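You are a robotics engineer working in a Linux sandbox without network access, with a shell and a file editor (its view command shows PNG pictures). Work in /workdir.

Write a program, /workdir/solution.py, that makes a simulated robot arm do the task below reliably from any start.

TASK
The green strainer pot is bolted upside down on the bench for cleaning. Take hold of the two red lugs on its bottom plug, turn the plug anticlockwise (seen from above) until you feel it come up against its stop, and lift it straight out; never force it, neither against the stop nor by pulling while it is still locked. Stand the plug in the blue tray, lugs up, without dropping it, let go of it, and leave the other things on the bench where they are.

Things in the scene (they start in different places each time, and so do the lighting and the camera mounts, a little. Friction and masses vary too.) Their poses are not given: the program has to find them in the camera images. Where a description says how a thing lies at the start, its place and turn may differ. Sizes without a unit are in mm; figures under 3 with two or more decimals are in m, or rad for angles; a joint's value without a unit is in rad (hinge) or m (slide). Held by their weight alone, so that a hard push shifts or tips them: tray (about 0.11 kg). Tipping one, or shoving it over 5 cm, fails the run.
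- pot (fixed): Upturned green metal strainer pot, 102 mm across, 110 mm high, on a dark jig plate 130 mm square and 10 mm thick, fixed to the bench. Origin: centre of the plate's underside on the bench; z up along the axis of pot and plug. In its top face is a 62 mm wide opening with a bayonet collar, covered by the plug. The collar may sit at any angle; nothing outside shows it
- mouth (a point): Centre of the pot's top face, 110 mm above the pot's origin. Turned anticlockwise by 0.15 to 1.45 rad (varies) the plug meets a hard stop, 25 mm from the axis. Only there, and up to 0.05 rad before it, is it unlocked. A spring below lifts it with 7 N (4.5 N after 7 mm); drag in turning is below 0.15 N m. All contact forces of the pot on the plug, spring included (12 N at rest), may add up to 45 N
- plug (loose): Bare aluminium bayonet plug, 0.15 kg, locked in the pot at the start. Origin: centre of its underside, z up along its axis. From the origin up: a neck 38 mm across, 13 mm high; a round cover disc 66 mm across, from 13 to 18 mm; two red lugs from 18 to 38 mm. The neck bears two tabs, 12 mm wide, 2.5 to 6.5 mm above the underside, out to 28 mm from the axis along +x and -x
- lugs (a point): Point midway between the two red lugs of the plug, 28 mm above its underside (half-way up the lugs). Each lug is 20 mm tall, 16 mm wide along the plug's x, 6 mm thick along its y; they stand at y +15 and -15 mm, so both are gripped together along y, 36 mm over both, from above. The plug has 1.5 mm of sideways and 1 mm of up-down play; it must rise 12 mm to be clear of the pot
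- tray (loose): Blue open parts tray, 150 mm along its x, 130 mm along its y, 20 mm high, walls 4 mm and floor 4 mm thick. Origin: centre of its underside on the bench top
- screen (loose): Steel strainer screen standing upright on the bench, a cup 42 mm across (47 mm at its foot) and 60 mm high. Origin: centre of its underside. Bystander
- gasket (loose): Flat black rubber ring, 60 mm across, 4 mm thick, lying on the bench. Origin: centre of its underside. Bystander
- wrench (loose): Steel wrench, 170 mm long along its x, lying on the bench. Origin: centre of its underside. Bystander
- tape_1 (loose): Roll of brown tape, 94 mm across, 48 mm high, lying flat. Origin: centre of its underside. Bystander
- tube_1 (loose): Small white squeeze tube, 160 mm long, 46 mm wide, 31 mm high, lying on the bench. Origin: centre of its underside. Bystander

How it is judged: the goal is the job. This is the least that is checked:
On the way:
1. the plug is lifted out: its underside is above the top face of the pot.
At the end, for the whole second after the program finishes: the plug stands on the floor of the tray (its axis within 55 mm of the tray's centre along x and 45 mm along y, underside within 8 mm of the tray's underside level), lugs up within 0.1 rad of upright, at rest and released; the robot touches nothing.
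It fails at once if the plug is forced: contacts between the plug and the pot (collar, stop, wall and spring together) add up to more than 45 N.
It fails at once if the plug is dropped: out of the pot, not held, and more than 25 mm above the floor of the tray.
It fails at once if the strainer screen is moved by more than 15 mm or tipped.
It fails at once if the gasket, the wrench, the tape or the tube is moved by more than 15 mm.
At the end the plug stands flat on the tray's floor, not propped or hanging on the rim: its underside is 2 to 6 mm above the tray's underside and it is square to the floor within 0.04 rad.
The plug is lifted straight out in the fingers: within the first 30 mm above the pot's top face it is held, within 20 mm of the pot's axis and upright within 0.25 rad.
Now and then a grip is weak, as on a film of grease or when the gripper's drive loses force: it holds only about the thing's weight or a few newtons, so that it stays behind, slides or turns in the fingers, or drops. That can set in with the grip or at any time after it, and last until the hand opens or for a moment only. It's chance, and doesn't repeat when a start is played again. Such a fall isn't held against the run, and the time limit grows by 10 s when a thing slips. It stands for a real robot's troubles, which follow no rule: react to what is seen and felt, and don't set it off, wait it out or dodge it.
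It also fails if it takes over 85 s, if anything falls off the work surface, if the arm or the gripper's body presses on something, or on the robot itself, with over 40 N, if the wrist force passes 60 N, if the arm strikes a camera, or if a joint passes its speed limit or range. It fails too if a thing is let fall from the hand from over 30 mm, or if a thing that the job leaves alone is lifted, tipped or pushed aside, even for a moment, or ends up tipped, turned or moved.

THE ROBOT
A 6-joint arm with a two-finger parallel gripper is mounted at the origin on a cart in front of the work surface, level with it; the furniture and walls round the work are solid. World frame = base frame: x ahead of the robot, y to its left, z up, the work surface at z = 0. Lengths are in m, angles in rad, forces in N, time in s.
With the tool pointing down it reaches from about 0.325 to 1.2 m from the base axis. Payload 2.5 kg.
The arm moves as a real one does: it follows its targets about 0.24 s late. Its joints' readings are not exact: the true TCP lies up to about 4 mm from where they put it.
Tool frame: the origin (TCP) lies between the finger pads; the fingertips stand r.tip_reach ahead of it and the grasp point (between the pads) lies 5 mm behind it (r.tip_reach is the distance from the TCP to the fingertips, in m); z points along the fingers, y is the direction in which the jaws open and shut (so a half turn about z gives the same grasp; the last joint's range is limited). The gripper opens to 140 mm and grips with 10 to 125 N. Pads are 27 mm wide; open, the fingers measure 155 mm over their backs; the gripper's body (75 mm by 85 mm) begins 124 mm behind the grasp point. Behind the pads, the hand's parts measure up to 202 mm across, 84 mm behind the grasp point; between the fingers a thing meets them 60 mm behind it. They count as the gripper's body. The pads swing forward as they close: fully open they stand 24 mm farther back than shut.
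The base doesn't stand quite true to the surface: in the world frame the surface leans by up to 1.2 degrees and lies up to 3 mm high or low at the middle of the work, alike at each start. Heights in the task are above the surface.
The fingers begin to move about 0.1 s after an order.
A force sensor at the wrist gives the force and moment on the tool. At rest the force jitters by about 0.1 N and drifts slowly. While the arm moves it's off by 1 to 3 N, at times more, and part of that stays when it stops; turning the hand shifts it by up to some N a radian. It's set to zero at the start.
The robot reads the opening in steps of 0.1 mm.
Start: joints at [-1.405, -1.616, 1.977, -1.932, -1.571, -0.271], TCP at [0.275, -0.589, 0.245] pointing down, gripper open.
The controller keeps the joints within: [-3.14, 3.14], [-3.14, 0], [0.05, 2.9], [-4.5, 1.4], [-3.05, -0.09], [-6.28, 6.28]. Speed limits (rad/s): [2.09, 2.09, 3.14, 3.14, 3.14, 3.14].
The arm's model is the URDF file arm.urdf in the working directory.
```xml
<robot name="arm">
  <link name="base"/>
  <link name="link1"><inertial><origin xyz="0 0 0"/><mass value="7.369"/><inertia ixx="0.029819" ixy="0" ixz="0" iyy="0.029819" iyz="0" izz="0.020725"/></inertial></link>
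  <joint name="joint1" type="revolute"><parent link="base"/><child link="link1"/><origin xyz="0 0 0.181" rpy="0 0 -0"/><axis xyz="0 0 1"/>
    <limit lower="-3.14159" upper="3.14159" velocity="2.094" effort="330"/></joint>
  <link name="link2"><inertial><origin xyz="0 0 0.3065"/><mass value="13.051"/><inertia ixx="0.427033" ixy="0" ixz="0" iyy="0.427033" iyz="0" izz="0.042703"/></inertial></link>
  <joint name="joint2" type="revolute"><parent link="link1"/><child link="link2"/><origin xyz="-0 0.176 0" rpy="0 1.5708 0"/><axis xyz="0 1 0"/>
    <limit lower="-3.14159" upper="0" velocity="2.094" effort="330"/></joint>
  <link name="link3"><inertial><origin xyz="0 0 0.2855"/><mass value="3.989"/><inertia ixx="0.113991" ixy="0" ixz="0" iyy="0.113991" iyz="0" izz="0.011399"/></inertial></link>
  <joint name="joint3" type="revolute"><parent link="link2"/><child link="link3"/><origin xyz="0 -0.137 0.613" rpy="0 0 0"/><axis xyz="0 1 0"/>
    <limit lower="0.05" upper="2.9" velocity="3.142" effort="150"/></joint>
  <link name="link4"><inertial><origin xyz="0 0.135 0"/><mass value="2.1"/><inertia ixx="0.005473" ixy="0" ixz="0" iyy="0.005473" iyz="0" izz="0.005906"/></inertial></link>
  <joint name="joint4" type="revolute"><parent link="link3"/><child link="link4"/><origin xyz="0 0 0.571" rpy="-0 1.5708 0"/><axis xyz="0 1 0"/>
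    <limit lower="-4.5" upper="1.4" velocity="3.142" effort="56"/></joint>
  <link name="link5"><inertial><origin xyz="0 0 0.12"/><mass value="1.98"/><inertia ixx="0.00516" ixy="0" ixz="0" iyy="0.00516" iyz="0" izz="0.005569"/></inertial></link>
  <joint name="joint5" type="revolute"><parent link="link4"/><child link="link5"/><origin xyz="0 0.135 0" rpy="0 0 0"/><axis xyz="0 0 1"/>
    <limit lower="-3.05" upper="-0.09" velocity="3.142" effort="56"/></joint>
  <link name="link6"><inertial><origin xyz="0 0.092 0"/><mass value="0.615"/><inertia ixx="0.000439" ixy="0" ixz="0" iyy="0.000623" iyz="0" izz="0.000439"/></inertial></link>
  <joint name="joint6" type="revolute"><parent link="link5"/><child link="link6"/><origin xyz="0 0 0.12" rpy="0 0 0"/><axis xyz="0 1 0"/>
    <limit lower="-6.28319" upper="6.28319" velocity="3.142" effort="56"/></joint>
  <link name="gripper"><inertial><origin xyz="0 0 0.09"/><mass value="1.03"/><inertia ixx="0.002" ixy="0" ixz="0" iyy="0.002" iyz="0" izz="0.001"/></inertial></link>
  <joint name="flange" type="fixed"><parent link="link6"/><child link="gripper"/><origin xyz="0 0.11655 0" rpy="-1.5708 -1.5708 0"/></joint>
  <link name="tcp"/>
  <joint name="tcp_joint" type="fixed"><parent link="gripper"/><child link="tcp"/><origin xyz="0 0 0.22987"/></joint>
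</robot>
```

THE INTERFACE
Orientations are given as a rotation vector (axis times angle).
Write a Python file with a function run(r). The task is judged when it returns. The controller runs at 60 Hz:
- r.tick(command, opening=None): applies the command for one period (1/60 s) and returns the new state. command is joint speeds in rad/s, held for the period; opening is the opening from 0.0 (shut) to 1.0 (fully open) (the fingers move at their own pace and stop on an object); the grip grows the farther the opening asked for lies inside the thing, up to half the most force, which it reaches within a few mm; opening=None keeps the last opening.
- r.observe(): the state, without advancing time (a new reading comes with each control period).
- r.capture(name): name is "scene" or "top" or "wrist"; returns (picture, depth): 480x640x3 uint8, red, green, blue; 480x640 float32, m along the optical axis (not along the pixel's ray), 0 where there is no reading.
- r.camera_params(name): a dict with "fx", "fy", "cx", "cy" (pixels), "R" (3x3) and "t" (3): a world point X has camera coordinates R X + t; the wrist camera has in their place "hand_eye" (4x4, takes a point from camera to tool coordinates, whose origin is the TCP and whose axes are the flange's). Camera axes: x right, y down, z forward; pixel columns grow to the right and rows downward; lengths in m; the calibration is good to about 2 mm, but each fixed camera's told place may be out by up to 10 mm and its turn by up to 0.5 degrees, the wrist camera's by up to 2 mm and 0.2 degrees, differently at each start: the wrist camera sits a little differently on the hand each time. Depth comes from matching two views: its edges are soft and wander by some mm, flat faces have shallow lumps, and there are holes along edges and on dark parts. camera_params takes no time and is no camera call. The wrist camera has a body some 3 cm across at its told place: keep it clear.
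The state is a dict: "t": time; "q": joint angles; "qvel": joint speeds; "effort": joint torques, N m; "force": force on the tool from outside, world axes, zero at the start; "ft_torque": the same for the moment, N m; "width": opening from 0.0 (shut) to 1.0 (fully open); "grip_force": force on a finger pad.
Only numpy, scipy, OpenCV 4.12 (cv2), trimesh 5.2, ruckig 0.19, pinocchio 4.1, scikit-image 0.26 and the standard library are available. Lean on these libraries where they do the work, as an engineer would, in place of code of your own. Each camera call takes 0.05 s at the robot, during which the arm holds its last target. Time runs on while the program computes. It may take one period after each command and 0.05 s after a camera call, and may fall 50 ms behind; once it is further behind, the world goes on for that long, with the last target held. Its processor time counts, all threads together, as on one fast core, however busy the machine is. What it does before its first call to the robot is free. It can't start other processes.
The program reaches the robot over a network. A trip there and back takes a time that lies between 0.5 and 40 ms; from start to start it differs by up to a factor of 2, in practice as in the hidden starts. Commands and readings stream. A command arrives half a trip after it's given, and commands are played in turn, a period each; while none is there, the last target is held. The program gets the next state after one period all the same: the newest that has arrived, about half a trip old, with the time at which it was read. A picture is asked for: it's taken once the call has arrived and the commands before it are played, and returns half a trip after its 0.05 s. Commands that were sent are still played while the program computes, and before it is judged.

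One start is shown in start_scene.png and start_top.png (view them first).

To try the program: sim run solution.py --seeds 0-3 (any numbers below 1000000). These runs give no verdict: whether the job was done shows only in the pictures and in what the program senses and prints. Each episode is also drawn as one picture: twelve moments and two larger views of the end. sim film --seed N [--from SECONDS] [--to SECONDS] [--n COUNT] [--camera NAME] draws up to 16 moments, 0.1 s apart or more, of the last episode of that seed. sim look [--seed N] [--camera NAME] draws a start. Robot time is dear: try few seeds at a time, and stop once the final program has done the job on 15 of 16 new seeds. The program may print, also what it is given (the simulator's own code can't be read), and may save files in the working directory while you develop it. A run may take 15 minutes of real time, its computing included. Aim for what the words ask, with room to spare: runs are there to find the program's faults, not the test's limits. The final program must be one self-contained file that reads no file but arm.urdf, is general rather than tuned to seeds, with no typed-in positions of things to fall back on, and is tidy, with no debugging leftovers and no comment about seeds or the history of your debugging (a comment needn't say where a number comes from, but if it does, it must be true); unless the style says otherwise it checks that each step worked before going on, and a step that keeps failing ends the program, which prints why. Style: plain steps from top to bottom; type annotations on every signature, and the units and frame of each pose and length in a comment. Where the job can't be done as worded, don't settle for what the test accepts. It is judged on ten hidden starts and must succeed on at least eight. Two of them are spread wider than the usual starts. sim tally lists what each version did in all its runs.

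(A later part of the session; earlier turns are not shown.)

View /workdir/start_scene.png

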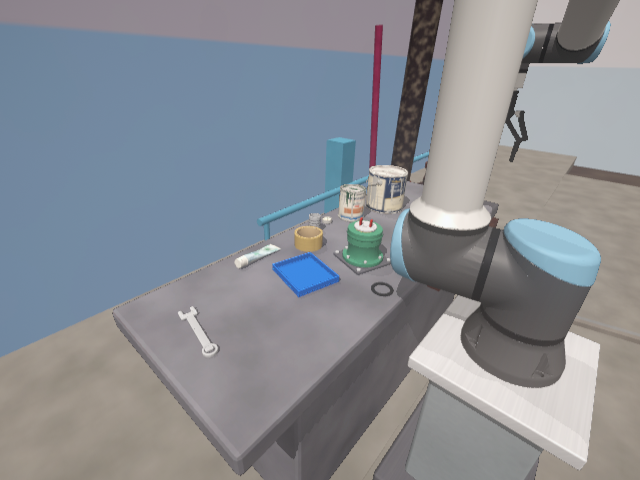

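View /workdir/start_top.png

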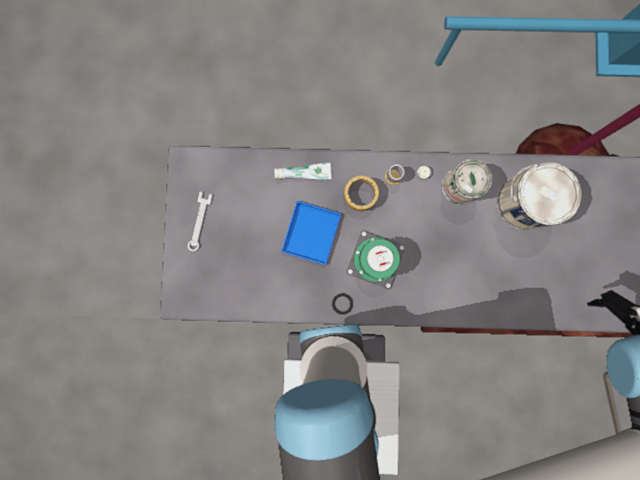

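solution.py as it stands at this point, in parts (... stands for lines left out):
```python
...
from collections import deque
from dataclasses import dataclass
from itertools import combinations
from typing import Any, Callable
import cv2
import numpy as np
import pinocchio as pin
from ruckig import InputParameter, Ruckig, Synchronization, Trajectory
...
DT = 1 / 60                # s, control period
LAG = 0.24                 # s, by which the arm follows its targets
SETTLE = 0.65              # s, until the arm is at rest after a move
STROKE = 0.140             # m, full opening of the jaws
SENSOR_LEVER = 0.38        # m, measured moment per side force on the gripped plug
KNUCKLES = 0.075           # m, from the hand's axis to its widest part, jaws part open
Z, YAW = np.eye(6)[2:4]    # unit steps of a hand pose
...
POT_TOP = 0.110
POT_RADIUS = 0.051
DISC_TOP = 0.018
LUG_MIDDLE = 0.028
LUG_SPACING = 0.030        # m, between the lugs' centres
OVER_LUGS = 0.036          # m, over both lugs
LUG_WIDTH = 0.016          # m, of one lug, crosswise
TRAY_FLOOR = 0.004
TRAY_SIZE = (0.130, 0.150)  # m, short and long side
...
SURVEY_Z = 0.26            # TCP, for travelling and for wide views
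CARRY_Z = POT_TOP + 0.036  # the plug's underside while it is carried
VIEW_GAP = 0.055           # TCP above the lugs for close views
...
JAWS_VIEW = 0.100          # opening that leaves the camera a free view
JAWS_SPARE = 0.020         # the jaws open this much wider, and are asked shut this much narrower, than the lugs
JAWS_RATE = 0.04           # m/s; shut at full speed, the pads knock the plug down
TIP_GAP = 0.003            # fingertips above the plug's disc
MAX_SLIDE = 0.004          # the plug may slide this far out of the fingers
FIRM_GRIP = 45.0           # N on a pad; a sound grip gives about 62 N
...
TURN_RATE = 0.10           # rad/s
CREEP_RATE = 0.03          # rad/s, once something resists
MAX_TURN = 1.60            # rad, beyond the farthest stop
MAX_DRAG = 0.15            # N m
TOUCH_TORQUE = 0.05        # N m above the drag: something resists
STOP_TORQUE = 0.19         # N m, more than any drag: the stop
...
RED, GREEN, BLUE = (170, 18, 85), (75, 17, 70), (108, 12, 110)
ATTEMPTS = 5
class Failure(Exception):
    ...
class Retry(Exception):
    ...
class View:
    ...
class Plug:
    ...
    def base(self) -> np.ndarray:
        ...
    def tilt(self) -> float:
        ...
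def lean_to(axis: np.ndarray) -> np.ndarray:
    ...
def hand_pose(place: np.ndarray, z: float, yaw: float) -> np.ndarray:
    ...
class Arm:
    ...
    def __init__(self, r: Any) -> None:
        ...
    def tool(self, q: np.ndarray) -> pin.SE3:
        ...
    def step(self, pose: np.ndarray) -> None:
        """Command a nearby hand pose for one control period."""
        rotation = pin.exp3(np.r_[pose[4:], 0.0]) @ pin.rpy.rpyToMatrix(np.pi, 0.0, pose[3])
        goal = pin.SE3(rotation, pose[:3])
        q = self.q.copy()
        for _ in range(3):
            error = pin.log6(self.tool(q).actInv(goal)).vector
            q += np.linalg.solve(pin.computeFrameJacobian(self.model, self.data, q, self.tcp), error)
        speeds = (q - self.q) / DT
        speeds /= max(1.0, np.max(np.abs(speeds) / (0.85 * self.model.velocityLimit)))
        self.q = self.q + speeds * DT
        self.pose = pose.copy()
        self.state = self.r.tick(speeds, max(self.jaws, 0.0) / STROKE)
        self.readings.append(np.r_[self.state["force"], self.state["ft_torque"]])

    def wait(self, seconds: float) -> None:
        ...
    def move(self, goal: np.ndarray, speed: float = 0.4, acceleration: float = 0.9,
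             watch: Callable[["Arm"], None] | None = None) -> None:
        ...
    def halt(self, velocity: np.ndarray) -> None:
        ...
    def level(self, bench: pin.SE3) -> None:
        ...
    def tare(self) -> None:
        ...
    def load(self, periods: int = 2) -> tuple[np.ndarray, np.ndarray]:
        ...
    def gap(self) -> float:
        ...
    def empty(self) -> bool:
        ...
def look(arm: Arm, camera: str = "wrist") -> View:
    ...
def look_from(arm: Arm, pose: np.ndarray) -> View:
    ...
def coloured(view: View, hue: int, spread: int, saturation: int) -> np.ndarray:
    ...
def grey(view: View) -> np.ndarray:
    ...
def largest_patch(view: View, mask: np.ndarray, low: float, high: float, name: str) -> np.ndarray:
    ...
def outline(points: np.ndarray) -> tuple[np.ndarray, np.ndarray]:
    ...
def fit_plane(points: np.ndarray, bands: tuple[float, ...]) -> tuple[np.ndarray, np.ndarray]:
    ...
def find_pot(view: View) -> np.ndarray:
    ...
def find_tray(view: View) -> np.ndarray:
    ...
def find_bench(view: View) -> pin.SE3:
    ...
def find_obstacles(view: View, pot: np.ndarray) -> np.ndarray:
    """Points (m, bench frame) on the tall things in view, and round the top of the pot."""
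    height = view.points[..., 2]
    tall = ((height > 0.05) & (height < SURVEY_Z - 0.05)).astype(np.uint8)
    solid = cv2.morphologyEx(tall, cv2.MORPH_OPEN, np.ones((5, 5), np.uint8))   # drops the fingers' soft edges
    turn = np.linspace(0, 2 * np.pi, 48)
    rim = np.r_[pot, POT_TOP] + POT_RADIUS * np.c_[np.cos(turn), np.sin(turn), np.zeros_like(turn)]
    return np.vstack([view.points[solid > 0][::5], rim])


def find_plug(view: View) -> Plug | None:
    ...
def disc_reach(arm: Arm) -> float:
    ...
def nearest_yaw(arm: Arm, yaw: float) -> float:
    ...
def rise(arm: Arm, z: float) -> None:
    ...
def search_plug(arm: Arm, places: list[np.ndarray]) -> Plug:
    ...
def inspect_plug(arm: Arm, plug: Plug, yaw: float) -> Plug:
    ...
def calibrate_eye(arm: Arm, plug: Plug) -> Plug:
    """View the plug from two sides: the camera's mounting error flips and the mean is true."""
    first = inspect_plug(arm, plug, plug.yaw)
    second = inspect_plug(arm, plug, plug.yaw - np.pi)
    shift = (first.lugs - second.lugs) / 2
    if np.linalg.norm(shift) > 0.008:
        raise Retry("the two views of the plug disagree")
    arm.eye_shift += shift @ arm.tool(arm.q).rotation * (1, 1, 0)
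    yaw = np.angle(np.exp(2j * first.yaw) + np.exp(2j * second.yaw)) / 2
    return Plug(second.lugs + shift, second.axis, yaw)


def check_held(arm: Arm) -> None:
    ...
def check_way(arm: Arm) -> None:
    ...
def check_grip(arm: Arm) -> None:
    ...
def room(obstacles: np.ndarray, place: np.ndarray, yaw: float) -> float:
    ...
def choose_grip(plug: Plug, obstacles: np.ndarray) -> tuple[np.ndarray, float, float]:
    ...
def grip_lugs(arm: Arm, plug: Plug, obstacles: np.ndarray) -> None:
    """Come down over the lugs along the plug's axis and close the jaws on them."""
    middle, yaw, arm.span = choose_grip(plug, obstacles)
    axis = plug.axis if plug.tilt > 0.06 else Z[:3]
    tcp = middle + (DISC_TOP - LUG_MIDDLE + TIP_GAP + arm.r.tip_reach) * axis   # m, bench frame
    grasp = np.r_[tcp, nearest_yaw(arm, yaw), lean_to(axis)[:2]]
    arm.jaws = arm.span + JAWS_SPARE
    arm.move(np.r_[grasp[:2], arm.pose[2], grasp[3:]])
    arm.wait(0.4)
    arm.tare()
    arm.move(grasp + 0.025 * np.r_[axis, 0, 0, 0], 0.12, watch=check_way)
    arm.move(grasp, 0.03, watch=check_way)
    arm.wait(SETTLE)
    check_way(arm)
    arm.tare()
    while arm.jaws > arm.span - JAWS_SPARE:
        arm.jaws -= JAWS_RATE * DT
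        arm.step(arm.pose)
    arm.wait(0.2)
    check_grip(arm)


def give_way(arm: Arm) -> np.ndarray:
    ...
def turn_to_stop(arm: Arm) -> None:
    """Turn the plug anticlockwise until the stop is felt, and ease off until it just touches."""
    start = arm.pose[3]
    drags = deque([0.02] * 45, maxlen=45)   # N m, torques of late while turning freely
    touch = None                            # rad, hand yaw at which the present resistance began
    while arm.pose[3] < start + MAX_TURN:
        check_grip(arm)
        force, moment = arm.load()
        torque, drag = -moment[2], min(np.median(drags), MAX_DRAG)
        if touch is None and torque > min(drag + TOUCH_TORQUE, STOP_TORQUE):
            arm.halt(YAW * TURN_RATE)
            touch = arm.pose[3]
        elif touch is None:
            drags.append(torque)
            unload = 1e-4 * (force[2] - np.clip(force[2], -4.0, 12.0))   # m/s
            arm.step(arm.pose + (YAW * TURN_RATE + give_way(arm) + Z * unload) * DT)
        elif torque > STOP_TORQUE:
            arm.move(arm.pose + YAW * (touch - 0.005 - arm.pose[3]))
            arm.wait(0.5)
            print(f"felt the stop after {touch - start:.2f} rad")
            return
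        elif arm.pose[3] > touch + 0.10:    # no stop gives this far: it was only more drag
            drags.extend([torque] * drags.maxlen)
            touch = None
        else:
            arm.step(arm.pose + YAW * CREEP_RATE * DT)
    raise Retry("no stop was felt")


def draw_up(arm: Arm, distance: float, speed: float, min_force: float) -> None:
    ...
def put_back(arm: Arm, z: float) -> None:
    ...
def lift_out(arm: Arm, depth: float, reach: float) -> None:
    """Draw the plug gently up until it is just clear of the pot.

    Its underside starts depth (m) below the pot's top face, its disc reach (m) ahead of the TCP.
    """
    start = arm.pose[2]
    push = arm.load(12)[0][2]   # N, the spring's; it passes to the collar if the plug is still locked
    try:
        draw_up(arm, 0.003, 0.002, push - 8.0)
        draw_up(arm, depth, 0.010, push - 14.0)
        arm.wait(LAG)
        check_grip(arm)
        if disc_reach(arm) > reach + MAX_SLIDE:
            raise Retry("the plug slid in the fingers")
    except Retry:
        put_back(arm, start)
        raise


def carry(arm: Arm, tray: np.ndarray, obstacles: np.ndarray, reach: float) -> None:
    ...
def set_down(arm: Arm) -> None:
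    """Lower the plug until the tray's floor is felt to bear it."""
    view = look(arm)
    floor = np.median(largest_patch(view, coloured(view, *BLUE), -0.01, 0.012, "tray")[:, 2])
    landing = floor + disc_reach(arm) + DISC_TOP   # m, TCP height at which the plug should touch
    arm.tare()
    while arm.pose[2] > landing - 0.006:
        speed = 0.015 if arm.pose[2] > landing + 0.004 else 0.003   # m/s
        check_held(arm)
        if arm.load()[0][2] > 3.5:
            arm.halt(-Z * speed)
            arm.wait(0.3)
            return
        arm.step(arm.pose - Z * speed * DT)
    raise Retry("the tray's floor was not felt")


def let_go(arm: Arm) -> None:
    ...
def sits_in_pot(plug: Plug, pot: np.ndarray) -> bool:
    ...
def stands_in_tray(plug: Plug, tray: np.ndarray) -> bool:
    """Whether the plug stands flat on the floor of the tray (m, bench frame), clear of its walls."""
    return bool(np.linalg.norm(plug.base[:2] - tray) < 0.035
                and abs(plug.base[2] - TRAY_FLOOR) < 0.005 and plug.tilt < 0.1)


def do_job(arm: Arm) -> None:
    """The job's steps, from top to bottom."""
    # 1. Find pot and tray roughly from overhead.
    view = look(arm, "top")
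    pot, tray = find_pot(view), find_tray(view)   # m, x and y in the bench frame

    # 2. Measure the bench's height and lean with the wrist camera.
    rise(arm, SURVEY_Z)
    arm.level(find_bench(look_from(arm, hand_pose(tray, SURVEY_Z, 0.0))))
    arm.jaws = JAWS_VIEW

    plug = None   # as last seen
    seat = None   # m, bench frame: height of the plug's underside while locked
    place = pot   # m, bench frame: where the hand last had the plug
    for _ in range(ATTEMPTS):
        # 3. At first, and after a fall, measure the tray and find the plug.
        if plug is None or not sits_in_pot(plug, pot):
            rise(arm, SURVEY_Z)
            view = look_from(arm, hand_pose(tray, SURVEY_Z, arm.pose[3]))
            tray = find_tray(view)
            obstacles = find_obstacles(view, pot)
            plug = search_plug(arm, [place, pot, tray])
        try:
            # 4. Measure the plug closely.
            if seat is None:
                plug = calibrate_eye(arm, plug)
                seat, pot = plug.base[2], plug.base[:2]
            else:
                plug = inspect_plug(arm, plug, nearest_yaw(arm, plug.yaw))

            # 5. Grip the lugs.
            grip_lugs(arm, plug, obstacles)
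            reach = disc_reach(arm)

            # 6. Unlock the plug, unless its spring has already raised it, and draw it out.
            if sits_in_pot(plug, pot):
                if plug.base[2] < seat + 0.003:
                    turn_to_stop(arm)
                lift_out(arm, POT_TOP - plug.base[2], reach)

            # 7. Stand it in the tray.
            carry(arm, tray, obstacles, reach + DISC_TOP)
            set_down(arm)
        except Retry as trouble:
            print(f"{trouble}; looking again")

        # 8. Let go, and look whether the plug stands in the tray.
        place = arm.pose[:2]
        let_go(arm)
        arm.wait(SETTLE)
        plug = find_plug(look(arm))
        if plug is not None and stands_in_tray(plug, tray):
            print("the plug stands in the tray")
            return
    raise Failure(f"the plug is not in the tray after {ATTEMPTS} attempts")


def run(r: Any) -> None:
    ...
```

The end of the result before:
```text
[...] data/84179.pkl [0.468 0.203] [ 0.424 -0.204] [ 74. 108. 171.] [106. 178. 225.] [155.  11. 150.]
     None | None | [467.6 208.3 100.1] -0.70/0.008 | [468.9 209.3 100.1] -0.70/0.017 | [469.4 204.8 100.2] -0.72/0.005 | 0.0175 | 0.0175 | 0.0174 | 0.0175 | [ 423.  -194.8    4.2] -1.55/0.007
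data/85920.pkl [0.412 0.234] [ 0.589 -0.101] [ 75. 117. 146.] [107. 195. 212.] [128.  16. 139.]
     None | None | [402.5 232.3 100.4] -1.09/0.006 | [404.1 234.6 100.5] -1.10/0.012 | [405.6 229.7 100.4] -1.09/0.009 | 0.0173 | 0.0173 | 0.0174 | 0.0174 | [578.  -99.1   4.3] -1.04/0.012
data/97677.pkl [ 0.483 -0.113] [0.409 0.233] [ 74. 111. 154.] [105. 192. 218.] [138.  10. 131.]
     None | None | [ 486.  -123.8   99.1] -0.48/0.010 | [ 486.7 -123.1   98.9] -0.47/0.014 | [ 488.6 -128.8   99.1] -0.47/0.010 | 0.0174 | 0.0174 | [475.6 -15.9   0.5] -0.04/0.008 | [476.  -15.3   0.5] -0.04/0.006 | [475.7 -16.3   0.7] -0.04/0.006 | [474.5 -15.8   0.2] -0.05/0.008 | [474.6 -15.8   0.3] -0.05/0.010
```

```bash
cd /workdir; echo '{"inject":["carry",1.5,0.3,0.3]}' > cfg.json; sim run dev.py --seeds 1 | grep -v -e find_tray;  echo '{"inject":["carry",1.36,0.3,0.3]}' > cfg.json; sim run dev.py --seeds 3 | grep -v -e find_tray; echo '{"inject":["carry",0.2,4,0.254]}' > cfg.json; sim run dev.py --seeds 9 | grep -v -e find_tray
```

```text
seed 1: ran (49.02 s)
  peaks (forces smoothed over 0.04 s; joint_speed as a share of its limit): {'wrist_N': 7.44, 'joint_speed': 0.57}
  printed:
       7.0 find_plug (array([ 486. , -123.8,   99.1]), 'tilt 0.010 yaw -0.476')
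       8.5 find_plug (array([ 486.9, -123.1,   98.9]), 'tilt 0.013 yaw -0.464')
       11.5 find_plug (array([ 488.6, -128.8,   99. ]), 'tilt 0.010 yaw -0.465')
       15.5 disc_reach 0.0174
    felt the stop after 0.29 rad
       23.6 disc_reach 0.0173
       INJECT 25.125
    the plug slipped out of the fingers; looking again
       27.3 find_plug (array([448. , -29.7,   1.9]), 'tilt 0.080 yaw 0.152')
       31.0 find_plug (array([447.5, -30.8,   1.6]), 'tilt 0.050 yaw 0.151')
       32.7 find_plug (array([ 4.454e+02, -3.110e+01,  3.000e-01]), 'tilt 0.007 yaw 0.141')
       38.5 disc_reach 0.0152
       43.3 disc_reach 0.0151
       47.7 find_plug (array([420.4, 206.2,   4.1]), 'tilt 0.012 yaw 0.141')
    the plug stands in the tray
       grip_lugs 11.5-15.5 Fz -0.5..5.0 side 1.9 Tz -0.008..0.010
       turn_to_stop 15.5-20.7 Fz 2.8..5.3 side 6.4 Tz -0.205..0.020
       lift_out 20.7-23.6 Fz -2.3..5.0 side 1.4 Tz -0.011..0.025
       grip_lugs 32.7-38.5 Fz -1.0..7.0 side 1.5 Tz -0.022..0.018
       set_down 43.2-45.5 Fz -2.2..6.8 side 1.6 Tz -0.016..0.008
       tag 97677
seed 1 drawn, picture: /workdir/pics/film_21_1.png
1 run
seed 3: ran (50.2 s)
  peaks (forces smoothed over 0.04 s; joint_speed as a share of its limit): {'wrist_N': 10.13, 'joint_speed': 0.57}
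  printed:
       7.2 find_plug (array([ 516.9, -181.2,   99.8]), 'tilt 0.012 yaw -0.761')
       8.8 find_plug (array([ 517.6, -181.1,   99.6]), 'tilt 0.013 yaw -0.763')
       11.8 find_plug (array([ 517.7, -183.6,   99.7]), 'tilt 0.007 yaw -0.760')
       15.7 disc_reach 0.0173
    felt the stop after 0.41 rad
       25.1 disc_reach 0.0172
       INJECT 26.475
    the plug slipped out of the fingers; looking again
       28.7 find_plug (array([5.104e+02, 3.900e+01, 5.000e-01]), 'tilt 0.016 yaw -0.324')
       33.0 find_plug (array([5.104e+02, 3.890e+01, 5.000e-01]), 'tilt 0.016 yaw -0.353')
       34.5 find_plug (array([5.106e+02, 3.960e+01, 5.000e-01]), 'tilt 0.019 yaw -0.335')
       39.2 disc_reach 0.0173
       43.9 disc_reach 0.0173
       48.9 find_plug (array([505.7, 239.2,   4.2]), 'tilt 0.012 yaw -0.334')
    the plug stands in the tray
       grip_lugs 11.8-15.7 Fz -0.8..5.3 side 1.7 Tz -0.011..0.009
       turn_to_stop 15.7-22.3 Fz 3.3..5.4 side 6.4 Tz -0.211..0.025
       lift_out 22.3-25.1 Fz -2.3..5.2 side 1.3 Tz -0.009..0.026
       grip_lugs 34.5-39.2 Fz -1.0..9.7 side 1.8 Tz -0.012..0.010
       set_down 43.8-46.6 Fz -1.8..6.5 side 1.4 Tz -0.013..0.011
       tag 62473
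seed 3 drawn, picture: /workdir/pics/film_22_3.png
1 run
seed 9: ran (37.08 s, 0.05 s of it while the program computed)
  peaks (forces smoothed over 0.04 s; joint_speed as a share of its limit): {'wrist_N': 6.96, 'joint_speed': 0.57}
  printed:
       6.0 find_plug (array([ 530.2, -128.6,   98.4]), 'tilt 0.015 yaw -0.582')
       7.6 find_plug (array([ 529.4, -127.6,   98.8]), 'tilt 0.005 yaw -0.581')
       10.6 find_plug (array([ 532.5, -130.1,   98.8]), 'tilt 0.002 yaw -0.574')
       14.6 disc_reach 0.0173
    felt the stop after 0.70 rad
       27.0 disc_reach 0.0172
       INJECT 27.1917
       30.8 disc_reach 0.0169
       35.8 find_plug (array([436.9,  33.9,   4.7]), 'tilt 0.011 yaw 0.111')
    the plug stands in the tray
       grip_lugs 10.7-14.6 Fz -0.8..5.1 side 2.1 Tz -0.016..0.009
       turn_to_stop 14.6-24.1 Fz 3.0..5.3 side 5.9 Tz -0.203..0.018
       lift_out 24.1-27.0 Fz -2.5..5.1 side 1.3 Tz -0.007..0.025
       set_down 30.7-33.5 Fz -1.8..6.7 side 1.8 Tz -0.013..0.016
       tag 21006
seed 9 drawn, picture: /workdir/pics/film_23_9.png
1 run
```

```bash
cd /workdir; rm cfg.json; python - <<'E'
s=open('solution.py').read()
def rep(a,b):
    global s
    assert a in s,a
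    s=s.replace(a,b)
rep('- tray) < 0.035','- tray) < 0.025')
rep('''        speed = 0.015 if arm.pose[2] > landing + 0.004 else 0.003   # m/s
''','''        speed, felt = (0.015, 7.0) if arm.pose[2] > landing + 0.005 else (0.003, 3.5)   # m/s, N
''')
rep('arm.load()[0][2] > 3.5:','arm.load()[0][2] > felt:')
rep('''    floor = np.median(largest_patch(view, coloured(view, *BLUE), -0.01, 0.012, "tray")[:, 2])
    landing = floor + disc_reach(arm) + DISC_TOP   # m, TCP height at which the plug should touch''','''    floor = largest_patch(view, coloured(view, *BLUE), -0.01, 0.012, "tray")   # m, bench frame
    landing = np.median(floor[:, 2]) + disc_reach(arm) + DISC_TOP   # m, bench frame: TCP height at touchdown''')
rep("    start = arm.pose[2]\n","    start = arm.pose[2]         # m, bench frame\n")
rep("    start = arm.pose[3]\n","    start = arm.pose[3]                     # rad, hand yaw\n")
rep("            reach = disc_reach(arm)\n","            reach = disc_reach(arm)   # m, tool frame\n")
rep("    shift = (first.lugs - second.lugs) / 2\n","    shift = (first.lugs - second.lugs) / 2   # m, bench frame\n")
rep('lean_to(axis)[:2]]\n','lean_to(axis)[:2]]     # hand pose\n')
rep('(np.abs(speeds) / (0.85','(np.abs(speeds) / (0.85')
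rep('""" Points','"""Points') if '""" Points' in s else None
rep("and round the top of the pot.","and round the top of the pot (centre in m).")
open('solution.py','w').write(s)
E
sed -n '1,70p;225,600p' solution.py
```

```text
"""Unlock the strainer pot's bayonet plug, lift it out and stand it in the blue tray.

Units are m, rad, N, N m and s. Frames:
  world  the robot's base frame;
  bench  the world frame, levelled and shifted so that the bench top is z = 0
         (the same as the world frame until the bench has been measured);
  tool   origin at the TCP, z along the fingers, y along the jaws' travel.
A hand pose is [x, y, z, yaw, lean_x, lean_y] in the bench frame: the TCP's place, the
turn of the downward-pointing hand about z, and a rotation vector that then leans it.
"""
from collections import deque
from dataclasses import dataclass
from itertools import combinations
from typing import Any, Callable

import cv2
import numpy as np
import pinocchio as pin
from ruckig import InputParameter, Ruckig, Synchronization, Trajectory

# Robot
DT = 1 / 60                # s, control period
LAG = 0.24                 # s, by which the arm follows its targets
SETTLE = 0.65              # s, until the arm is at rest after a move
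STROKE = 0.140             # m, full opening of the jaws
SENSOR_LEVER = 0.38        # m, measured moment per side force on the gripped plug
KNUCKLES = 0.075           # m, from the hand's axis to its widest part, jaws part open
Z, YAW = np.eye(6)[2:4]    # unit steps of a hand pose

# Things; m, heights along the thing's own z from its underside
POT_TOP = 0.110
POT_RADIUS = 0.051
DISC_TOP = 0.018
LUG_MIDDLE = 0.028
LUG_SPACING = 0.030        # m, between the lugs' centres
OVER_LUGS = 0.036          # m, over both lugs
LUG_WIDTH = 0.016          # m, of one lug, crosswise
TRAY_FLOOR = 0.004
TRAY_SIZE = (0.130, 0.150)  # m, short and long side

# Hand heights; m, bench frame
SURVEY_Z = 0.26            # TCP, for travelling and for wide views
CARRY_Z = POT_TOP + 0.036  # the plug's underside while it is carried
VIEW_GAP = 0.055           # TCP above the lugs for close views

# Grip; m
JAWS_VIEW = 0.100          # opening that leaves the camera a free view
JAWS_SPARE = 0.020         # the jaws open this much wider, and are asked shut this much narrower, than the lugs
JAWS_RATE = 0.04           # m/s; shut at full speed, the pads knock the plug down
TIP_GAP = 0.003            # fingertips above the plug's disc
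MAX_SLIDE = 0.004          # the plug may slide this far out of the fingers
FIRM_GRIP = 45.0           # N on a pad; a sound grip gives about 62 N

# Turning
TURN_RATE = 0.10           # rad/s
CREEP_RATE = 0.03          # rad/s, once something resists
MAX_TURN = 1.60            # rad, beyond the farthest stop
MAX_DRAG = 0.15            # N m
TOUCH_TORQUE = 0.05        # N m above the drag: something resists
STOP_TORQUE = 0.19         # N m, more than any drag: the stop

# Colours as (hue, spread of hue, least saturation); the tray's glow turns the red purplish
RED, GREEN, BLUE = (170, 18, 85), (75, 17, 70), (108, 12, 110)

ATTEMPTS = 5


class Failure(Exception):
    """The job cannot go on."""



def look_from(arm: Arm, pose: np.ndarray) -> View:
    """Go to a hand pose, come to rest and take a wrist picture."""
    arm.move(pose)
    arm.wait(SETTLE)
    return look(arm)


def coloured(view: View, hue: int, spread: int, saturation: int) -> np.ndarray:
    """Mask of the pixels of about this hue (OpenCV's 0 to 180) and at least this saturation."""
    off = (view.hsv[..., 0].astype(int) - hue + 90) % 180 - 90
    return (np.abs(off) <= spread) & (view.hsv[..., 1] >= saturation) & (view.hsv[..., 2] >= 20)


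def grey(view: View) -> np.ndarray:
    """Mask of the nearly colourless pixels."""
    return view.hsv[..., 1] < 70


def largest_patch(view: View, mask: np.ndarray, low: float, high: float, name: str) -> np.ndarray:
    """Points (m, bench frame) of the mask's largest patch between two heights (m)."""
    mask = mask & (view.points[..., 2] > low) & (view.points[..., 2] < high)
    joined = cv2.dilate(mask.astype(np.uint8), np.ones((5, 5), np.uint8))
    _, labels = cv2.connectedComponents(joined)
    if mask.sum() < 100:
        raise Failure(f"the {name} is not to be seen")
    return view.points[mask & (labels == np.bincount(labels[mask]).argmax())]


def outline(points: np.ndarray) -> tuple[np.ndarray, np.ndarray]:
    """Centre (m, x and y) and sorted sides (m) of the smallest rectangle round the points."""
    centre, sides, _ = cv2.minAreaRect(points[:, :2].astype(np.float32))
    return np.array(centre), np.sort(sides)


def fit_plane(points: np.ndarray, bands: tuple[float, ...]) -> tuple[np.ndarray, np.ndarray]:
    """A point (m) and the upward normal of the plane through points, trimmed to narrowing bands (m)."""
    inliers = points
    for band in bands:
        if len(inliers) < 10:
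            break
        centre = inliers.mean(axis=0)
        normal = np.linalg.eigh(np.cov(inliers.T))[1][:, 0]
        inliers = points[np.abs((points - centre) @ normal) < band]
    return centre, normal * np.sign(normal[2])


def find_pot(view: View) -> np.ndarray:
    """Centre of the pot's top face; m, x and y in the bench frame."""
    top = largest_patch(view, coloured(view, *GREEN), POT_TOP - 0.03, POT_TOP + 0.03, "pot")
    return outline(top)[0]


def find_tray(view: View) -> np.ndarray:
    """Centre of the tray; m, x and y in the bench frame."""
    centre, sides = outline(largest_patch(view, coloured(view, *BLUE), -0.035, 0.05, "tray"))
    if np.abs(sides - TRAY_SIZE).max() > 0.04:
        raise Failure(f"the blue thing measures {np.round(sides, 3)} m and is not the tray")
    return centre


def find_bench(view: View) -> pin.SE3:
    """The bench frame in the frame of the view's points (m)."""
    points = view.points[grey(view) & (np.abs(view.points[..., 2]) < 0.02)][::7]
    if len(points) < 1000:
        raise Failure("too little of the bench top is to be seen")
    centre, normal = fit_plane(points, (0.008, 0.004, 0.002, 0.002))
    return pin.SE3(pin.exp3(lean_to(normal)), normal * (centre @ normal))


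def find_obstacles(view: View, pot: np.ndarray) -> np.ndarray:
    """Points (m, bench frame) on the tall things in view, and round the top of the pot (centre in m)."""
    height = view.points[..., 2]
    tall = ((height > 0.05) & (height < SURVEY_Z - 0.05)).astype(np.uint8)
    solid = cv2.morphologyEx(tall, cv2.MORPH_OPEN, np.ones((5, 5), np.uint8))   # drops the fingers' soft edges
    turn = np.linspace(0, 2 * np.pi, 48)
    rim = np.r_[pot, POT_TOP] + POT_RADIUS * np.c_[np.cos(turn), np.sin(turn), np.zeros_like(turn)]
    return np.vstack([view.points[solid > 0][::5], rim])


def find_plug(view: View) -> Plug | None:
    """The plug's pose, from two red lugs the right way apart on a flat grey disc."""
    count, labels, stats, _ = cv2.connectedComponentsWithStats(coloured(view, *RED).astype(np.uint8))
    height = view.points[..., 2]
    on_bench = (height > -0.005) & (height < CARRY_Z + 0.02)
    patches = []
    for label in range(1, count):
        if 15 <= stats[label, cv2.CC_STAT_AREA] <= 1500:
            mask = labels == label
            if (mask & on_bench).sum() >= 5:
                patches.append((np.median(view.points[mask & on_bench], axis=0), view.rays[mask].mean(axis=0)))
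    metal = view.points[grey(view) & on_bench]
    found = []
    for (place_a, ray_a), (place_b, ray_b) in combinations(patches, 2):
        if abs(np.linalg.norm(place_a - place_b) - LUG_SPACING) > 0.010:
            continue
        disc = metal[np.linalg.norm(metal - (place_a + place_b) / 2, axis=1) < 0.029]
        disc = disc[np.minimum(*(np.linalg.norm((disc - p)[:, :2], axis=1) for p in (place_a, place_b))) > 0.012]
        if len(disc) < 80:
            continue
        centre, axis = fit_plane(disc, (0.004, 0.002, 0.0015))
        # A box's outline is centred on its middle, so each lug's mean ray meets the mid-lug plane there.
        middle = centre + (LUG_MIDDLE - DISC_TOP) * axis
        a, b = (view.eye + ray * ((middle - view.eye) @ axis) / (ray @ axis) for ray in (ray_a, ray_b))
        across = (b - a) @ pin.exp3(lean_to(axis))
        misfit = abs(np.linalg.norm(across) - LUG_SPACING)
        if misfit < 0.004:
            yaw = np.arctan2(across[1], across[0]) % np.pi - np.pi / 2
            found.append((misfit, Plug((a + b) / 2, axis, yaw)))
    return min(found, key=lambda item: item[0])[1] if found else None


def disc_reach(arm: Arm) -> float:
    """How far the top of the gripped plug's disc lies ahead of the TCP; m, tool frame."""
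    view = look(arm)
    tool = arm.tool(np.array(arm.state["q"]))
    x, y, z = ((view.points[grey(view)] - tool.translation) @ tool.rotation).T
    strip = (np.abs(x) < 0.025) & (np.abs(y) < 0.006) & (z > 0) & (z < arm.r.tip_reach + 0.025)
    if strip.sum() < 100:
        raise Retry("the plug is not to be seen between the fingers")
    return float(np.median(z[strip]))


# ---------------------------------------------------------------- steps

def nearest_yaw(arm: Arm, yaw: float) -> float:
    """Of the hand yaws (rad) equal to yaw but for half turns, the nearest well inside the wrist's range."""
    choices = yaw + np.pi * np.arange(-3, 4)
    choices = choices[(choices > -4.8) & (choices < 3.2)]
    return float(choices[np.abs(choices - arm.pose[3]).argmin()])


def rise(arm: Arm, z: float) -> None:
    """Go straight up to a TCP height (m, bench frame), if below it."""
    arm.move(arm.pose + Z * max(0.0, z - arm.pose[2]))


def search_plug(arm: Arm, places: list[np.ndarray]) -> Plug:
    """Look down over each place (m, bench frame), from both sides, until the plug shows."""
    for place in places:
        for yaw in (arm.pose[3], arm.pose[3] - np.copysign(np.pi, arm.pose[3])):
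            plug = find_plug(look_from(arm, hand_pose(place, SURVEY_Z, yaw)))
            if plug is not None:
                return plug
    raise Failure("the plug is nowhere to be seen with its lugs up")


def inspect_plug(arm: Arm, plug: Plug, yaw: float) -> Plug:
    """Measure the plug from close above, with the hand at this yaw (rad)."""
    seen = find_plug(look_from(arm, hand_pose(plug.lugs, max(plug.lugs[2], POT_TOP) + VIEW_GAP, yaw)))
    if seen is None:
        raise Retry("the lugs do not show from close by")
    return seen


def calibrate_eye(arm: Arm, plug: Plug) -> Plug:
    """View the plug from two sides: the camera's mounting error flips and the mean is true."""
    first = inspect_plug(arm, plug, plug.yaw)
    second = inspect_plug(arm, plug, plug.yaw - np.pi)
    shift = (first.lugs - second.lugs) / 2   # m, bench frame
    if np.linalg.norm(shift) > 0.008:
        raise Retry("the two views of the plug disagree")
    arm.eye_shift += shift @ arm.tool(arm.q).rotation * (1, 1, 0)
    yaw = np.angle(np.exp(2j * first.yaw) + np.exp(2j * second.yaw)) / 2
    return Plug(second.lugs + shift, second.axis, yaw)


def check_held(arm: Arm) -> None:
    """Make sure the lugs are still between the jaws."""
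    if arm.empty:
        raise Retry("the plug slipped out of the fingers")


def check_way(arm: Arm) -> None:
    """Make sure the open hand meets nothing on its way down; back off if it does."""
    if np.linalg.norm(arm.load()[0]) > 8.0:
        arm.move(arm.pose + Z * 0.015)
        raise Retry("the hand met something on the way to the lugs")


def check_grip(arm: Arm) -> None:
    """Make sure the jaws press firmly and stand as far apart as the lugs are wide."""
    if arm.empty or arm.gap > arm.span + 0.002 or arm.state["grip_force"] < FIRM_GRIP:
        raise Retry(f"the grip is weak or empty ({arm.gap * 1000:.1f} mm, {arm.state['grip_force']:.0f} N)")


def room(obstacles: np.ndarray, place: np.ndarray, yaw: float) -> float:
    """Least distance (m) from tall obstacles to the line between the knuckles.

    The hand is at this yaw (rad) over a plug with its underside at place (m, bench frame).
    """
    offsets = obstacles[obstacles[:, 2] > place[2] + 0.055, :2] - place[:2]
    along = np.array([-np.sin(yaw), np.cos(yaw)])
    nearest = np.outer(np.clip(offsets @ along, -KNUCKLES, KNUCKLES), along)
    return float(np.linalg.norm(offsets - nearest, axis=1).min(initial=1.0))


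def choose_grip(plug: Plug, obstacles: np.ndarray) -> tuple[np.ndarray, float, float]:
    """Where to grip (m, bench frame), at which hand yaw (rad), and the width gripped (m).

    Both lugs, unless the plug has fallen where the hand has room only to take one crosswise.
    """
    both = (plug.lugs, plug.yaw, OVER_LUGS)
    if room(obstacles, plug.base, plug.yaw) > 0.022:
        return both
    to_lug = pin.exp3(lean_to(plug.axis)) @ np.array([-np.sin(plug.yaw), np.cos(plug.yaw), 0.0]) * LUG_SPACING / 2
    grips = [both] + [(plug.lugs + side * to_lug, plug.yaw + np.pi / 2, LUG_WIDTH) for side in (1, -1)]
    return max(grips, key=lambda grip: room(obstacles, grip[0] - LUG_MIDDLE * plug.axis, grip[1]))


def grip_lugs(arm: Arm, plug: Plug, obstacles: np.ndarray) -> None:
    """Come down over the lugs along the plug's axis and close the jaws on them."""
    middle, yaw, arm.span = choose_grip(plug, obstacles)
    axis = plug.axis if plug.tilt > 0.06 else Z[:3]
    tcp = middle + (DISC_TOP - LUG_MIDDLE + TIP_GAP + arm.r.tip_reach) * axis   # m, bench frame
    grasp = np.r_[tcp, nearest_yaw(arm, yaw), lean_to(axis)[:2]]     # hand pose
    arm.jaws = arm.span + JAWS_SPARE
    arm.move(np.r_[grasp[:2], arm.pose[2], grasp[3:]])
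    arm.wait(0.4)
    arm.tare()
    arm.move(grasp + 0.025 * np.r_[axis, 0, 0, 0], 0.12, watch=check_way)
    arm.move(grasp, 0.03, watch=check_way)
    arm.wait(SETTLE)
    check_way(arm)
    arm.tare()
    while arm.jaws > arm.span - JAWS_SPARE:
        arm.jaws -= JAWS_RATE * DT
        arm.step(arm.pose)
    arm.wait(0.2)
    check_grip(arm)


def give_way(arm: Arm) -> np.ndarray:
    """Sideways velocity (hand pose per s) that eases the plug off the pot's wall."""
    moment = arm.load()[1]
    side = np.array([-moment[1], moment[0]]) / SENSOR_LEVER   # N; drifts less than the force reading
    return np.r_[2.5e-4 * (side - np.clip(side, -3.0, 3.0)), 0, 0, 0, 0]


def turn_to_stop(arm: Arm) -> None:
    """Turn the plug anticlockwise until the stop is felt, and ease off until it just touches."""
    start = arm.pose[3]                     # rad, hand yaw
    drags = deque([0.02] * 45, maxlen=45)   # N m, torques of late while turning freely
    touch = None                            # rad, hand yaw at which the present resistance began
    while arm.pose[3] < start + MAX_TURN:
        check_grip(arm)
        force, moment = arm.load()
        torque, drag = -moment[2], min(np.median(drags), MAX_DRAG)
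        if touch is None and torque > min(drag + TOUCH_TORQUE, STOP_TORQUE):
            arm.halt(YAW * TURN_RATE)
            touch = arm.pose[3]
        elif touch is None:
            drags.append(torque)
            unload = 1e-4 * (force[2] - np.clip(force[2], -4.0, 12.0))   # m/s
            arm.step(arm.pose + (YAW * TURN_RATE + give_way(arm) + Z * unload) * DT)
        elif torque > STOP_TORQUE:
            arm.move(arm.pose + YAW * (touch - 0.005 - arm.pose[3]))
            arm.wait(0.5)
            print(f"felt the stop after {touch - start:.2f} rad")
            return
        elif arm.pose[3] > touch + 0.10:    # no stop gives this far: it was only more drag
            drags.extend([torque] * drags.maxlen)
            touch = None
        else:
            arm.step(arm.pose + YAW * CREEP_RATE * DT)
    raise Retry("no stop was felt")


def draw_up(arm: Arm, distance: float, speed: float, min_force: float) -> None:
    """Lift by distance (m) at speed (m/s), as long as the upward force on the hand exceeds min_force (N)."""
    for _ in range(round(distance / speed / DT)):
        if arm.load()[0][2] < min_force:
            arm.halt(Z * speed)
            raise Retry("the plug does not come free")
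        check_grip(arm)
        arm.step(arm.pose + (Z * speed + give_way(arm)) * DT)


def put_back(arm: Arm, z: float) -> None:
    """Lower the hand until the pot bears the plug again, at most to TCP height z (m, bench frame)."""
    speed = 0.008   # m/s
    while arm.pose[2] > z and not arm.empty:
        if arm.load()[0][2] > 2.0:
            arm.halt(-Z * speed)
            break
        arm.step(arm.pose + (give_way(arm) - Z * speed) * DT)
    arm.wait(LAG)


def lift_out(arm: Arm, depth: float, reach: float) -> None:
    """Draw the plug gently up until it is just clear of the pot.

    Its underside starts depth (m) below the pot's top face, its disc reach (m) ahead of the TCP.
    """
    start = arm.pose[2]         # m, bench frame
    push = arm.load(12)[0][2]   # N, the spring's; it passes to the collar if the plug is still locked
    try:
        draw_up(arm, 0.003, 0.002, push - 8.0)
        draw_up(arm, depth, 0.010, push - 14.0)
        arm.wait(LAG)
        check_grip(arm)
        if disc_reach(arm) > reach + MAX_SLIDE:
            raise Retry("the plug slid in the fingers")
    except Retry:
        put_back(arm, start)
        raise


def carry(arm: Arm, tray: np.ndarray, obstacles: np.ndarray, reach: float) -> None:
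    """Take the plug, its underside reach (m) below the TCP, to just above the tray (m, bench frame)."""
    yaws = arm.pose[3] + np.pi / 12 * np.array(sorted(range(-5, 7), key=abs))   # rad, least turn first
    yaw = nearest_yaw(arm, max(yaws, key=lambda y: min(room(obstacles, np.r_[tray, TRAY_FLOOR], y), 0.06)))
    arm.move(arm.pose + Z * max(0.0, CARRY_Z + reach - arm.pose[2]), 0.15, 0.6, check_held)
    arm.wait(LAG)
    arm.move(hand_pose(tray, arm.pose[2], yaw), 0.3, 0.6, check_held)
    arm.move(hand_pose(tray, TRAY_FLOOR + 0.02 + reach, yaw), 0.2, 0.6, check_held)
    arm.wait(SETTLE)
    check_held(arm)


def set_down(arm: Arm) -> None:
    """Lower the plug until the tray's floor is felt to bear it."""
    view = look(arm)
    floor = largest_patch(view, coloured(view, *BLUE), -0.01, 0.012, "tray")   # m, bench frame
    landing = np.median(floor[:, 2]) + disc_reach(arm) + DISC_TOP   # m, bench frame: TCP height at touchdown
    arm.tare()
    while arm.pose[2] > landing - 0.006:
        speed, felt = (0.015, 7.0) if arm.pose[2] > landing + 0.005 else (0.003, 3.5)   # m/s, N
        check_held(arm)
        if arm.load()[0][2] > felt:
            arm.halt(-Z * speed)
            arm.wait(0.3)
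            return
        arm.step(arm.pose - Z * speed * DT)
    raise Retry("the tray's floor was not felt")


def let_go(arm: Arm) -> None:
    """Open the jaws just clear of the lugs and back away upwards."""
    arm.jaws = arm.span + JAWS_SPARE
    arm.wait(0.6)
    rise(arm, POT_TOP + LUG_MIDDLE + VIEW_GAP)
    arm.jaws = JAWS_VIEW


def sits_in_pot(plug: Plug, pot: np.ndarray) -> bool:
    """Whether the plug's neck is down in the opening of the pot (m, bench frame)."""
    return bool(np.linalg.norm(plug.base[:2] - pot) < 0.015 and POT_TOP - 0.02 < plug.base[2] < POT_TOP)


def stands_in_tray(plug: Plug, tray: np.ndarray) -> bool:
    """Whether the plug stands flat on the floor of the tray (m, bench frame), clear of its walls."""
    return bool(np.linalg.norm(plug.base[:2] - tray) < 0.025
                and abs(plug.base[2] - TRAY_FLOOR) < 0.005 and plug.tilt < 0.1)


def do_job(arm: Arm) -> None:
    """The job's steps, from top to bottom."""
    # 1. Find pot and tray roughly from overhead.
    view = look(arm, "top")
    pot, tray = find_pot(view), find_tray(view)   # m, x and y in the bench frame

    # 2. Measure the bench's height and lean with the wrist camera.
    rise(arm, SURVEY_Z)
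    arm.level(find_bench(look_from(arm, hand_pose(tray, SURVEY_Z, 0.0))))
    arm.jaws = JAWS_VIEW

    plug = None   # as last seen
    seat = None   # m, bench frame: height of the plug's underside while locked
    place = pot   # m, bench frame: where the hand last had the plug
    for _ in range(ATTEMPTS):
        # 3. At first, and after a fall, measure the tray and find the plug.
        if plug is None or not sits_in_pot(plug, pot):
            rise(arm, SURVEY_Z)
            view = look_from(arm, hand_pose(tray, SURVEY_Z, arm.pose[3]))
```

```bash
cd /workdir; sim run solution.py --seeds 1000-1007
```

```text
seed 1000: ran (44.24 s, 0.05 s of it while the program computed)
  peaks (forces smoothed over 0.04 s; joint_speed as a share of its limit): {'wrist_N': 7.83, 'joint_speed': 0.57}
  printed:
    felt the stop after 1.10 rad
    the plug stands in the tray
seed 1001: ran (35.51 s)
  peaks (forces smoothed over 0.04 s; joint_speed as a share of its limit): {'wrist_N': 7.93, 'joint_speed': 0.57}
  printed:
    felt the stop after 0.54 rad
    the plug stands in the tray
seed 1002: ran (37.43 s)
  peaks (forces smoothed over 0.04 s; joint_speed as a share of its limit): {'wrist_N': 7.54, 'joint_speed': 0.57}
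  printed:
    felt the stop after 0.63 rad
    the plug stands in the tray
seed 1003: ran (39.99 s, 0.05 s of it while the program computed)
  peaks (forces smoothed over 0.04 s; joint_speed as a share of its limit): {'wrist_N': 7.36, 'joint_speed': 0.57}
  printed:
    felt the stop after 0.97 rad
    the plug stands in the tray
seed 1004: ran (42.29 s)
  peaks (forces smoothed over 0.04 s; joint_speed as a share of its limit): {'wrist_N': 8.28, 'joint_speed': 0.57}
  printed:
    felt the stop after 1.14 rad
    the plug stands in the tray
seed 1005: ran (37.08 s)
  peaks (forces smoothed over 0.04 s; joint_speed as a share of its limit): {'wrist_N': 8.18, 'joint_speed': 0.57}
  printed:
    felt the stop after 0.63 rad
    the plug stands in the tray
seed 1006: ran (40.09 s)
  peaks (forces smoothed over 0.04 s; joint_speed as a share of its limit): {'wrist_N': 7.69, 'joint_speed': 0.57}
  printed:
    felt the stop after 0.81 rad
    the plug stands in the tray
seed 1007: ran (35.96 s)
  peaks (forces smoothed over 0.04 s; joint_speed as a share of its limit): {'wrist_N': 7.39, 'joint_speed': 0.57}
  printed:
    felt the stop after 0.34 rad
    the plug stands in the tray
seed 1000 drawn, picture: /workdir/pics/film_31_1000.png
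seed 1001 drawn, picture: /workdir/pics/film_31_1001.png
seed 1002 drawn, picture: /workdir/pics/film_31_1002.png
seed 1003 drawn, picture: /workdir/pics/film_31_1003.png
seed 1004 drawn, picture: /workdir/pics/film_31_1004.png
seed 1005 drawn, picture: /workdir/pics/film_31_1005.png
seed 1006 drawn, picture: /workdir/pics/film_31_1006.png
seed 1007 drawn, picture: /workdir/pics/film_31_1007.png
8 run
```

```bash
cd /workdir; sim run solution.py --seeds 1008-1015 | grep -v drawn; python - <<'E'
import cv2,glob,numpy as np
ims=[cv2.resize(cv2.imread(glob.glob(f'pics/film_*_{s}.png')[0])[675:],None,fx=.42,fy=.42,interpolation=cv2.INTER_AREA) for s in range(1000,1016)]
cv2.imwrite('m.png',np.vstack([np.hstack(ims[i:i+4]) for i in range(0,16,4)]))
E
```

View /workdir/m.png

```text
seed 1008: ran (38.94 s)
  peaks (forces smoothed over 0.04 s; joint_speed as a share of its limit): {'wrist_N': 7.51, 'joint_speed': 0.59}
  printed:
    felt the stop after 0.64 rad
    the plug stands in the tray
seed 1009: ran (35.53 s)
  peaks (forces smoothed over 0.04 s; joint_speed as a share of its limit): {'wrist_N': 8.41, 'joint_speed': 0.57}
  printed:
    felt the stop after 0.51 rad
    the plug stands in the tray
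seed 1010: ran (47.91 s)
  peaks (forces smoothed over 0.04 s; joint_speed as a share of its limit): {'wrist_N': 6.28, 'joint_speed': 0.57}
  printed:
    the grip is weak or empty (34.4 mm, 31 N); looking again
    felt the stop after 0.81 rad
    the plug stands in the tray
seed 1011: ran (40.31 s)
  peaks (forces smoothed over 0.04 s; joint_speed as a share of its limit): {'wrist_N': 7.05, 'joint_speed': 0.57}
  printed:
    felt the stop after 0.80 rad
    the plug stands in the tray
seed 1012: ran (40.93 s)
  peaks (forces smoothed over 0.04 s; joint_speed as a share of its limit): {'wrist_N': 7.79, 'joint_speed': 0.57}
  printed:
    felt the stop after 1.00 rad
    the plug stands in the tray
seed 1013: ran (38.59 s)
  peaks (forces smoothed over 0.04 s; joint_speed as a share of its limit): {'wrist_N': 7.51, 'joint_speed': 0.57}
  printed:
    felt the stop after 0.82 rad
    the plug stands in the tray
seed 1014: ran (41.63 s)
  peaks (forces smoothed over 0.04 s; joint_speed as a share of its limit): {'wrist_N': 6.96, 'joint_speed': 0.57}
  printed:
    felt the stop after 0.90 rad
    the plug stands in the tray
seed 1015: ran (38.04 s)
  peaks (forces smoothed over 0.04 s; joint_speed as a share of its limit): {'wrist_N': 7.88, 'joint_speed': 0.57}
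  printed:
    felt the stop after 0.59 rad
    the plug stands in the tray
8 run
```

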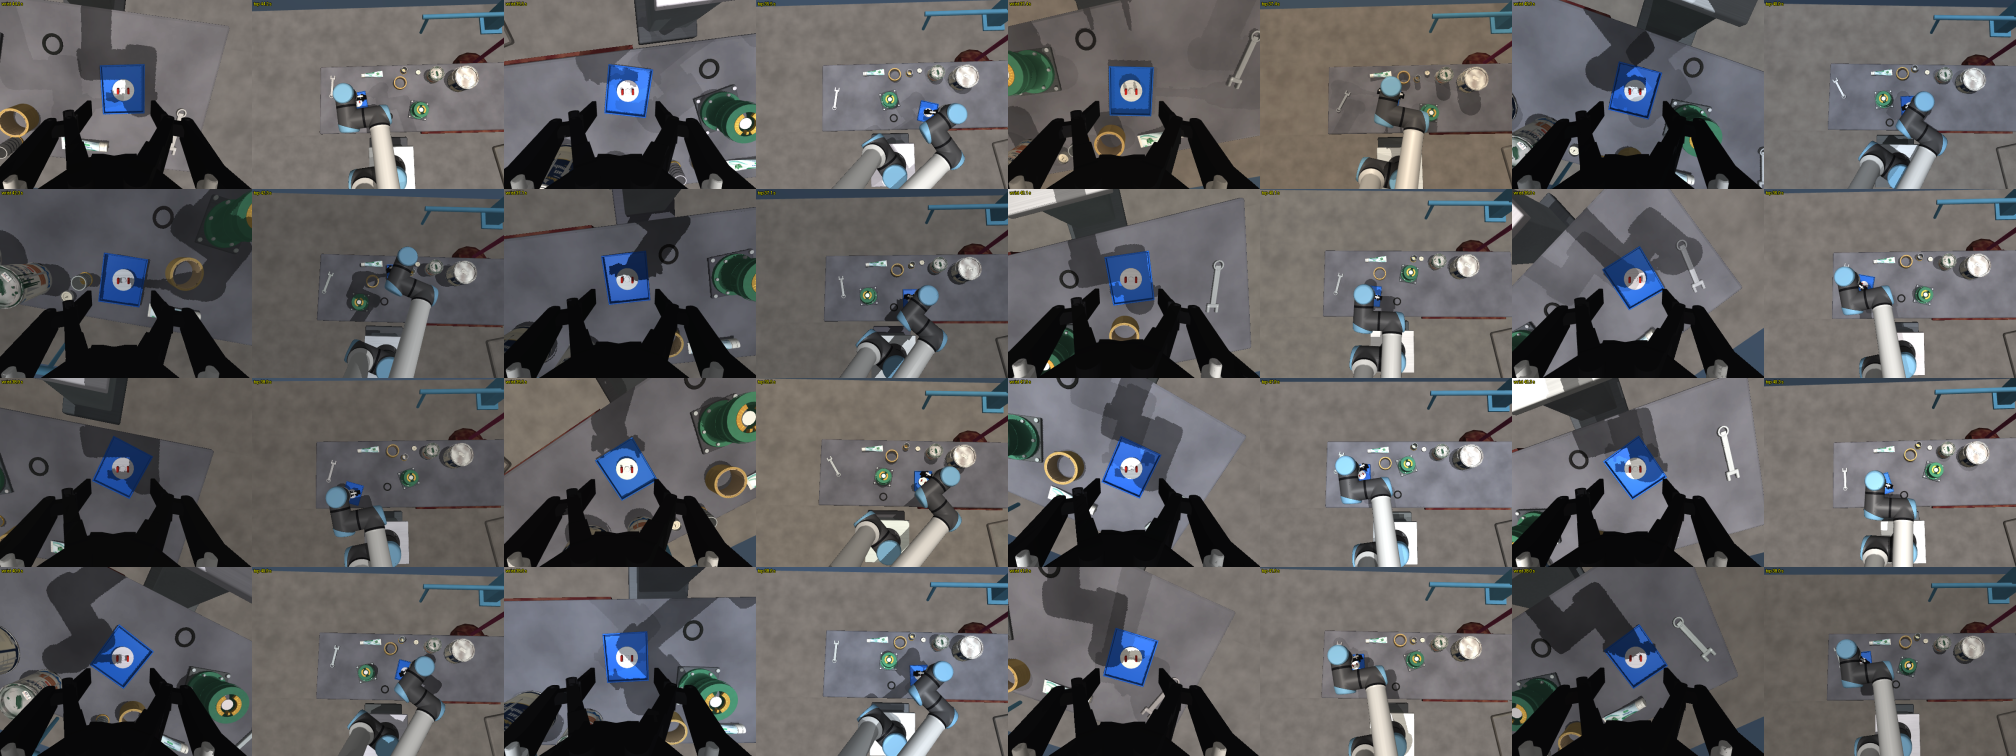

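```bash
cd /workdir; sim tally; rm -rf core.py probe?.py v?.py off.py show.py plot.py dev.py data m.png m2.png __pycache__; ls; grep -n -i -E "seed|debug|pickle|open\(" solution.py
```

```text
version 1, probe0.py: 1 runs, on seeds 1; peak wrist force 0 N, highest fall 0 mm, largest shift of a thing to be left alone 0 mm
version 2, probe1.py: 1 runs, on seeds 1; peak wrist force 1 N, highest fall 0 mm, largest shift of a thing to be left alone 0 mm
version 3, probe2.py: 1 runs, on seeds 1; peak wrist force 1 N, highest fall 0 mm, largest shift of a thing to be left alone 0 mm
version 4, probe2.py: 1 runs, on seeds 1; peak wrist force 10 N, highest fall 0 mm, largest shift of a thing to be left alone 0 mm
version 5, dev.py: 19 runs, on seeds 0-9; peak wrist force 15 N, highest fall 106 mm, largest shift of a thing to be left alone 0 mm
version 6, solution.py as it stands: 16 runs, on seeds 1000-1015; peak wrist force 8 N, highest fall 0 mm, largest shift of a thing to be left alone 0 mm
arm.urdf
pics
solution.py
start_scene.png
start_top.png
```

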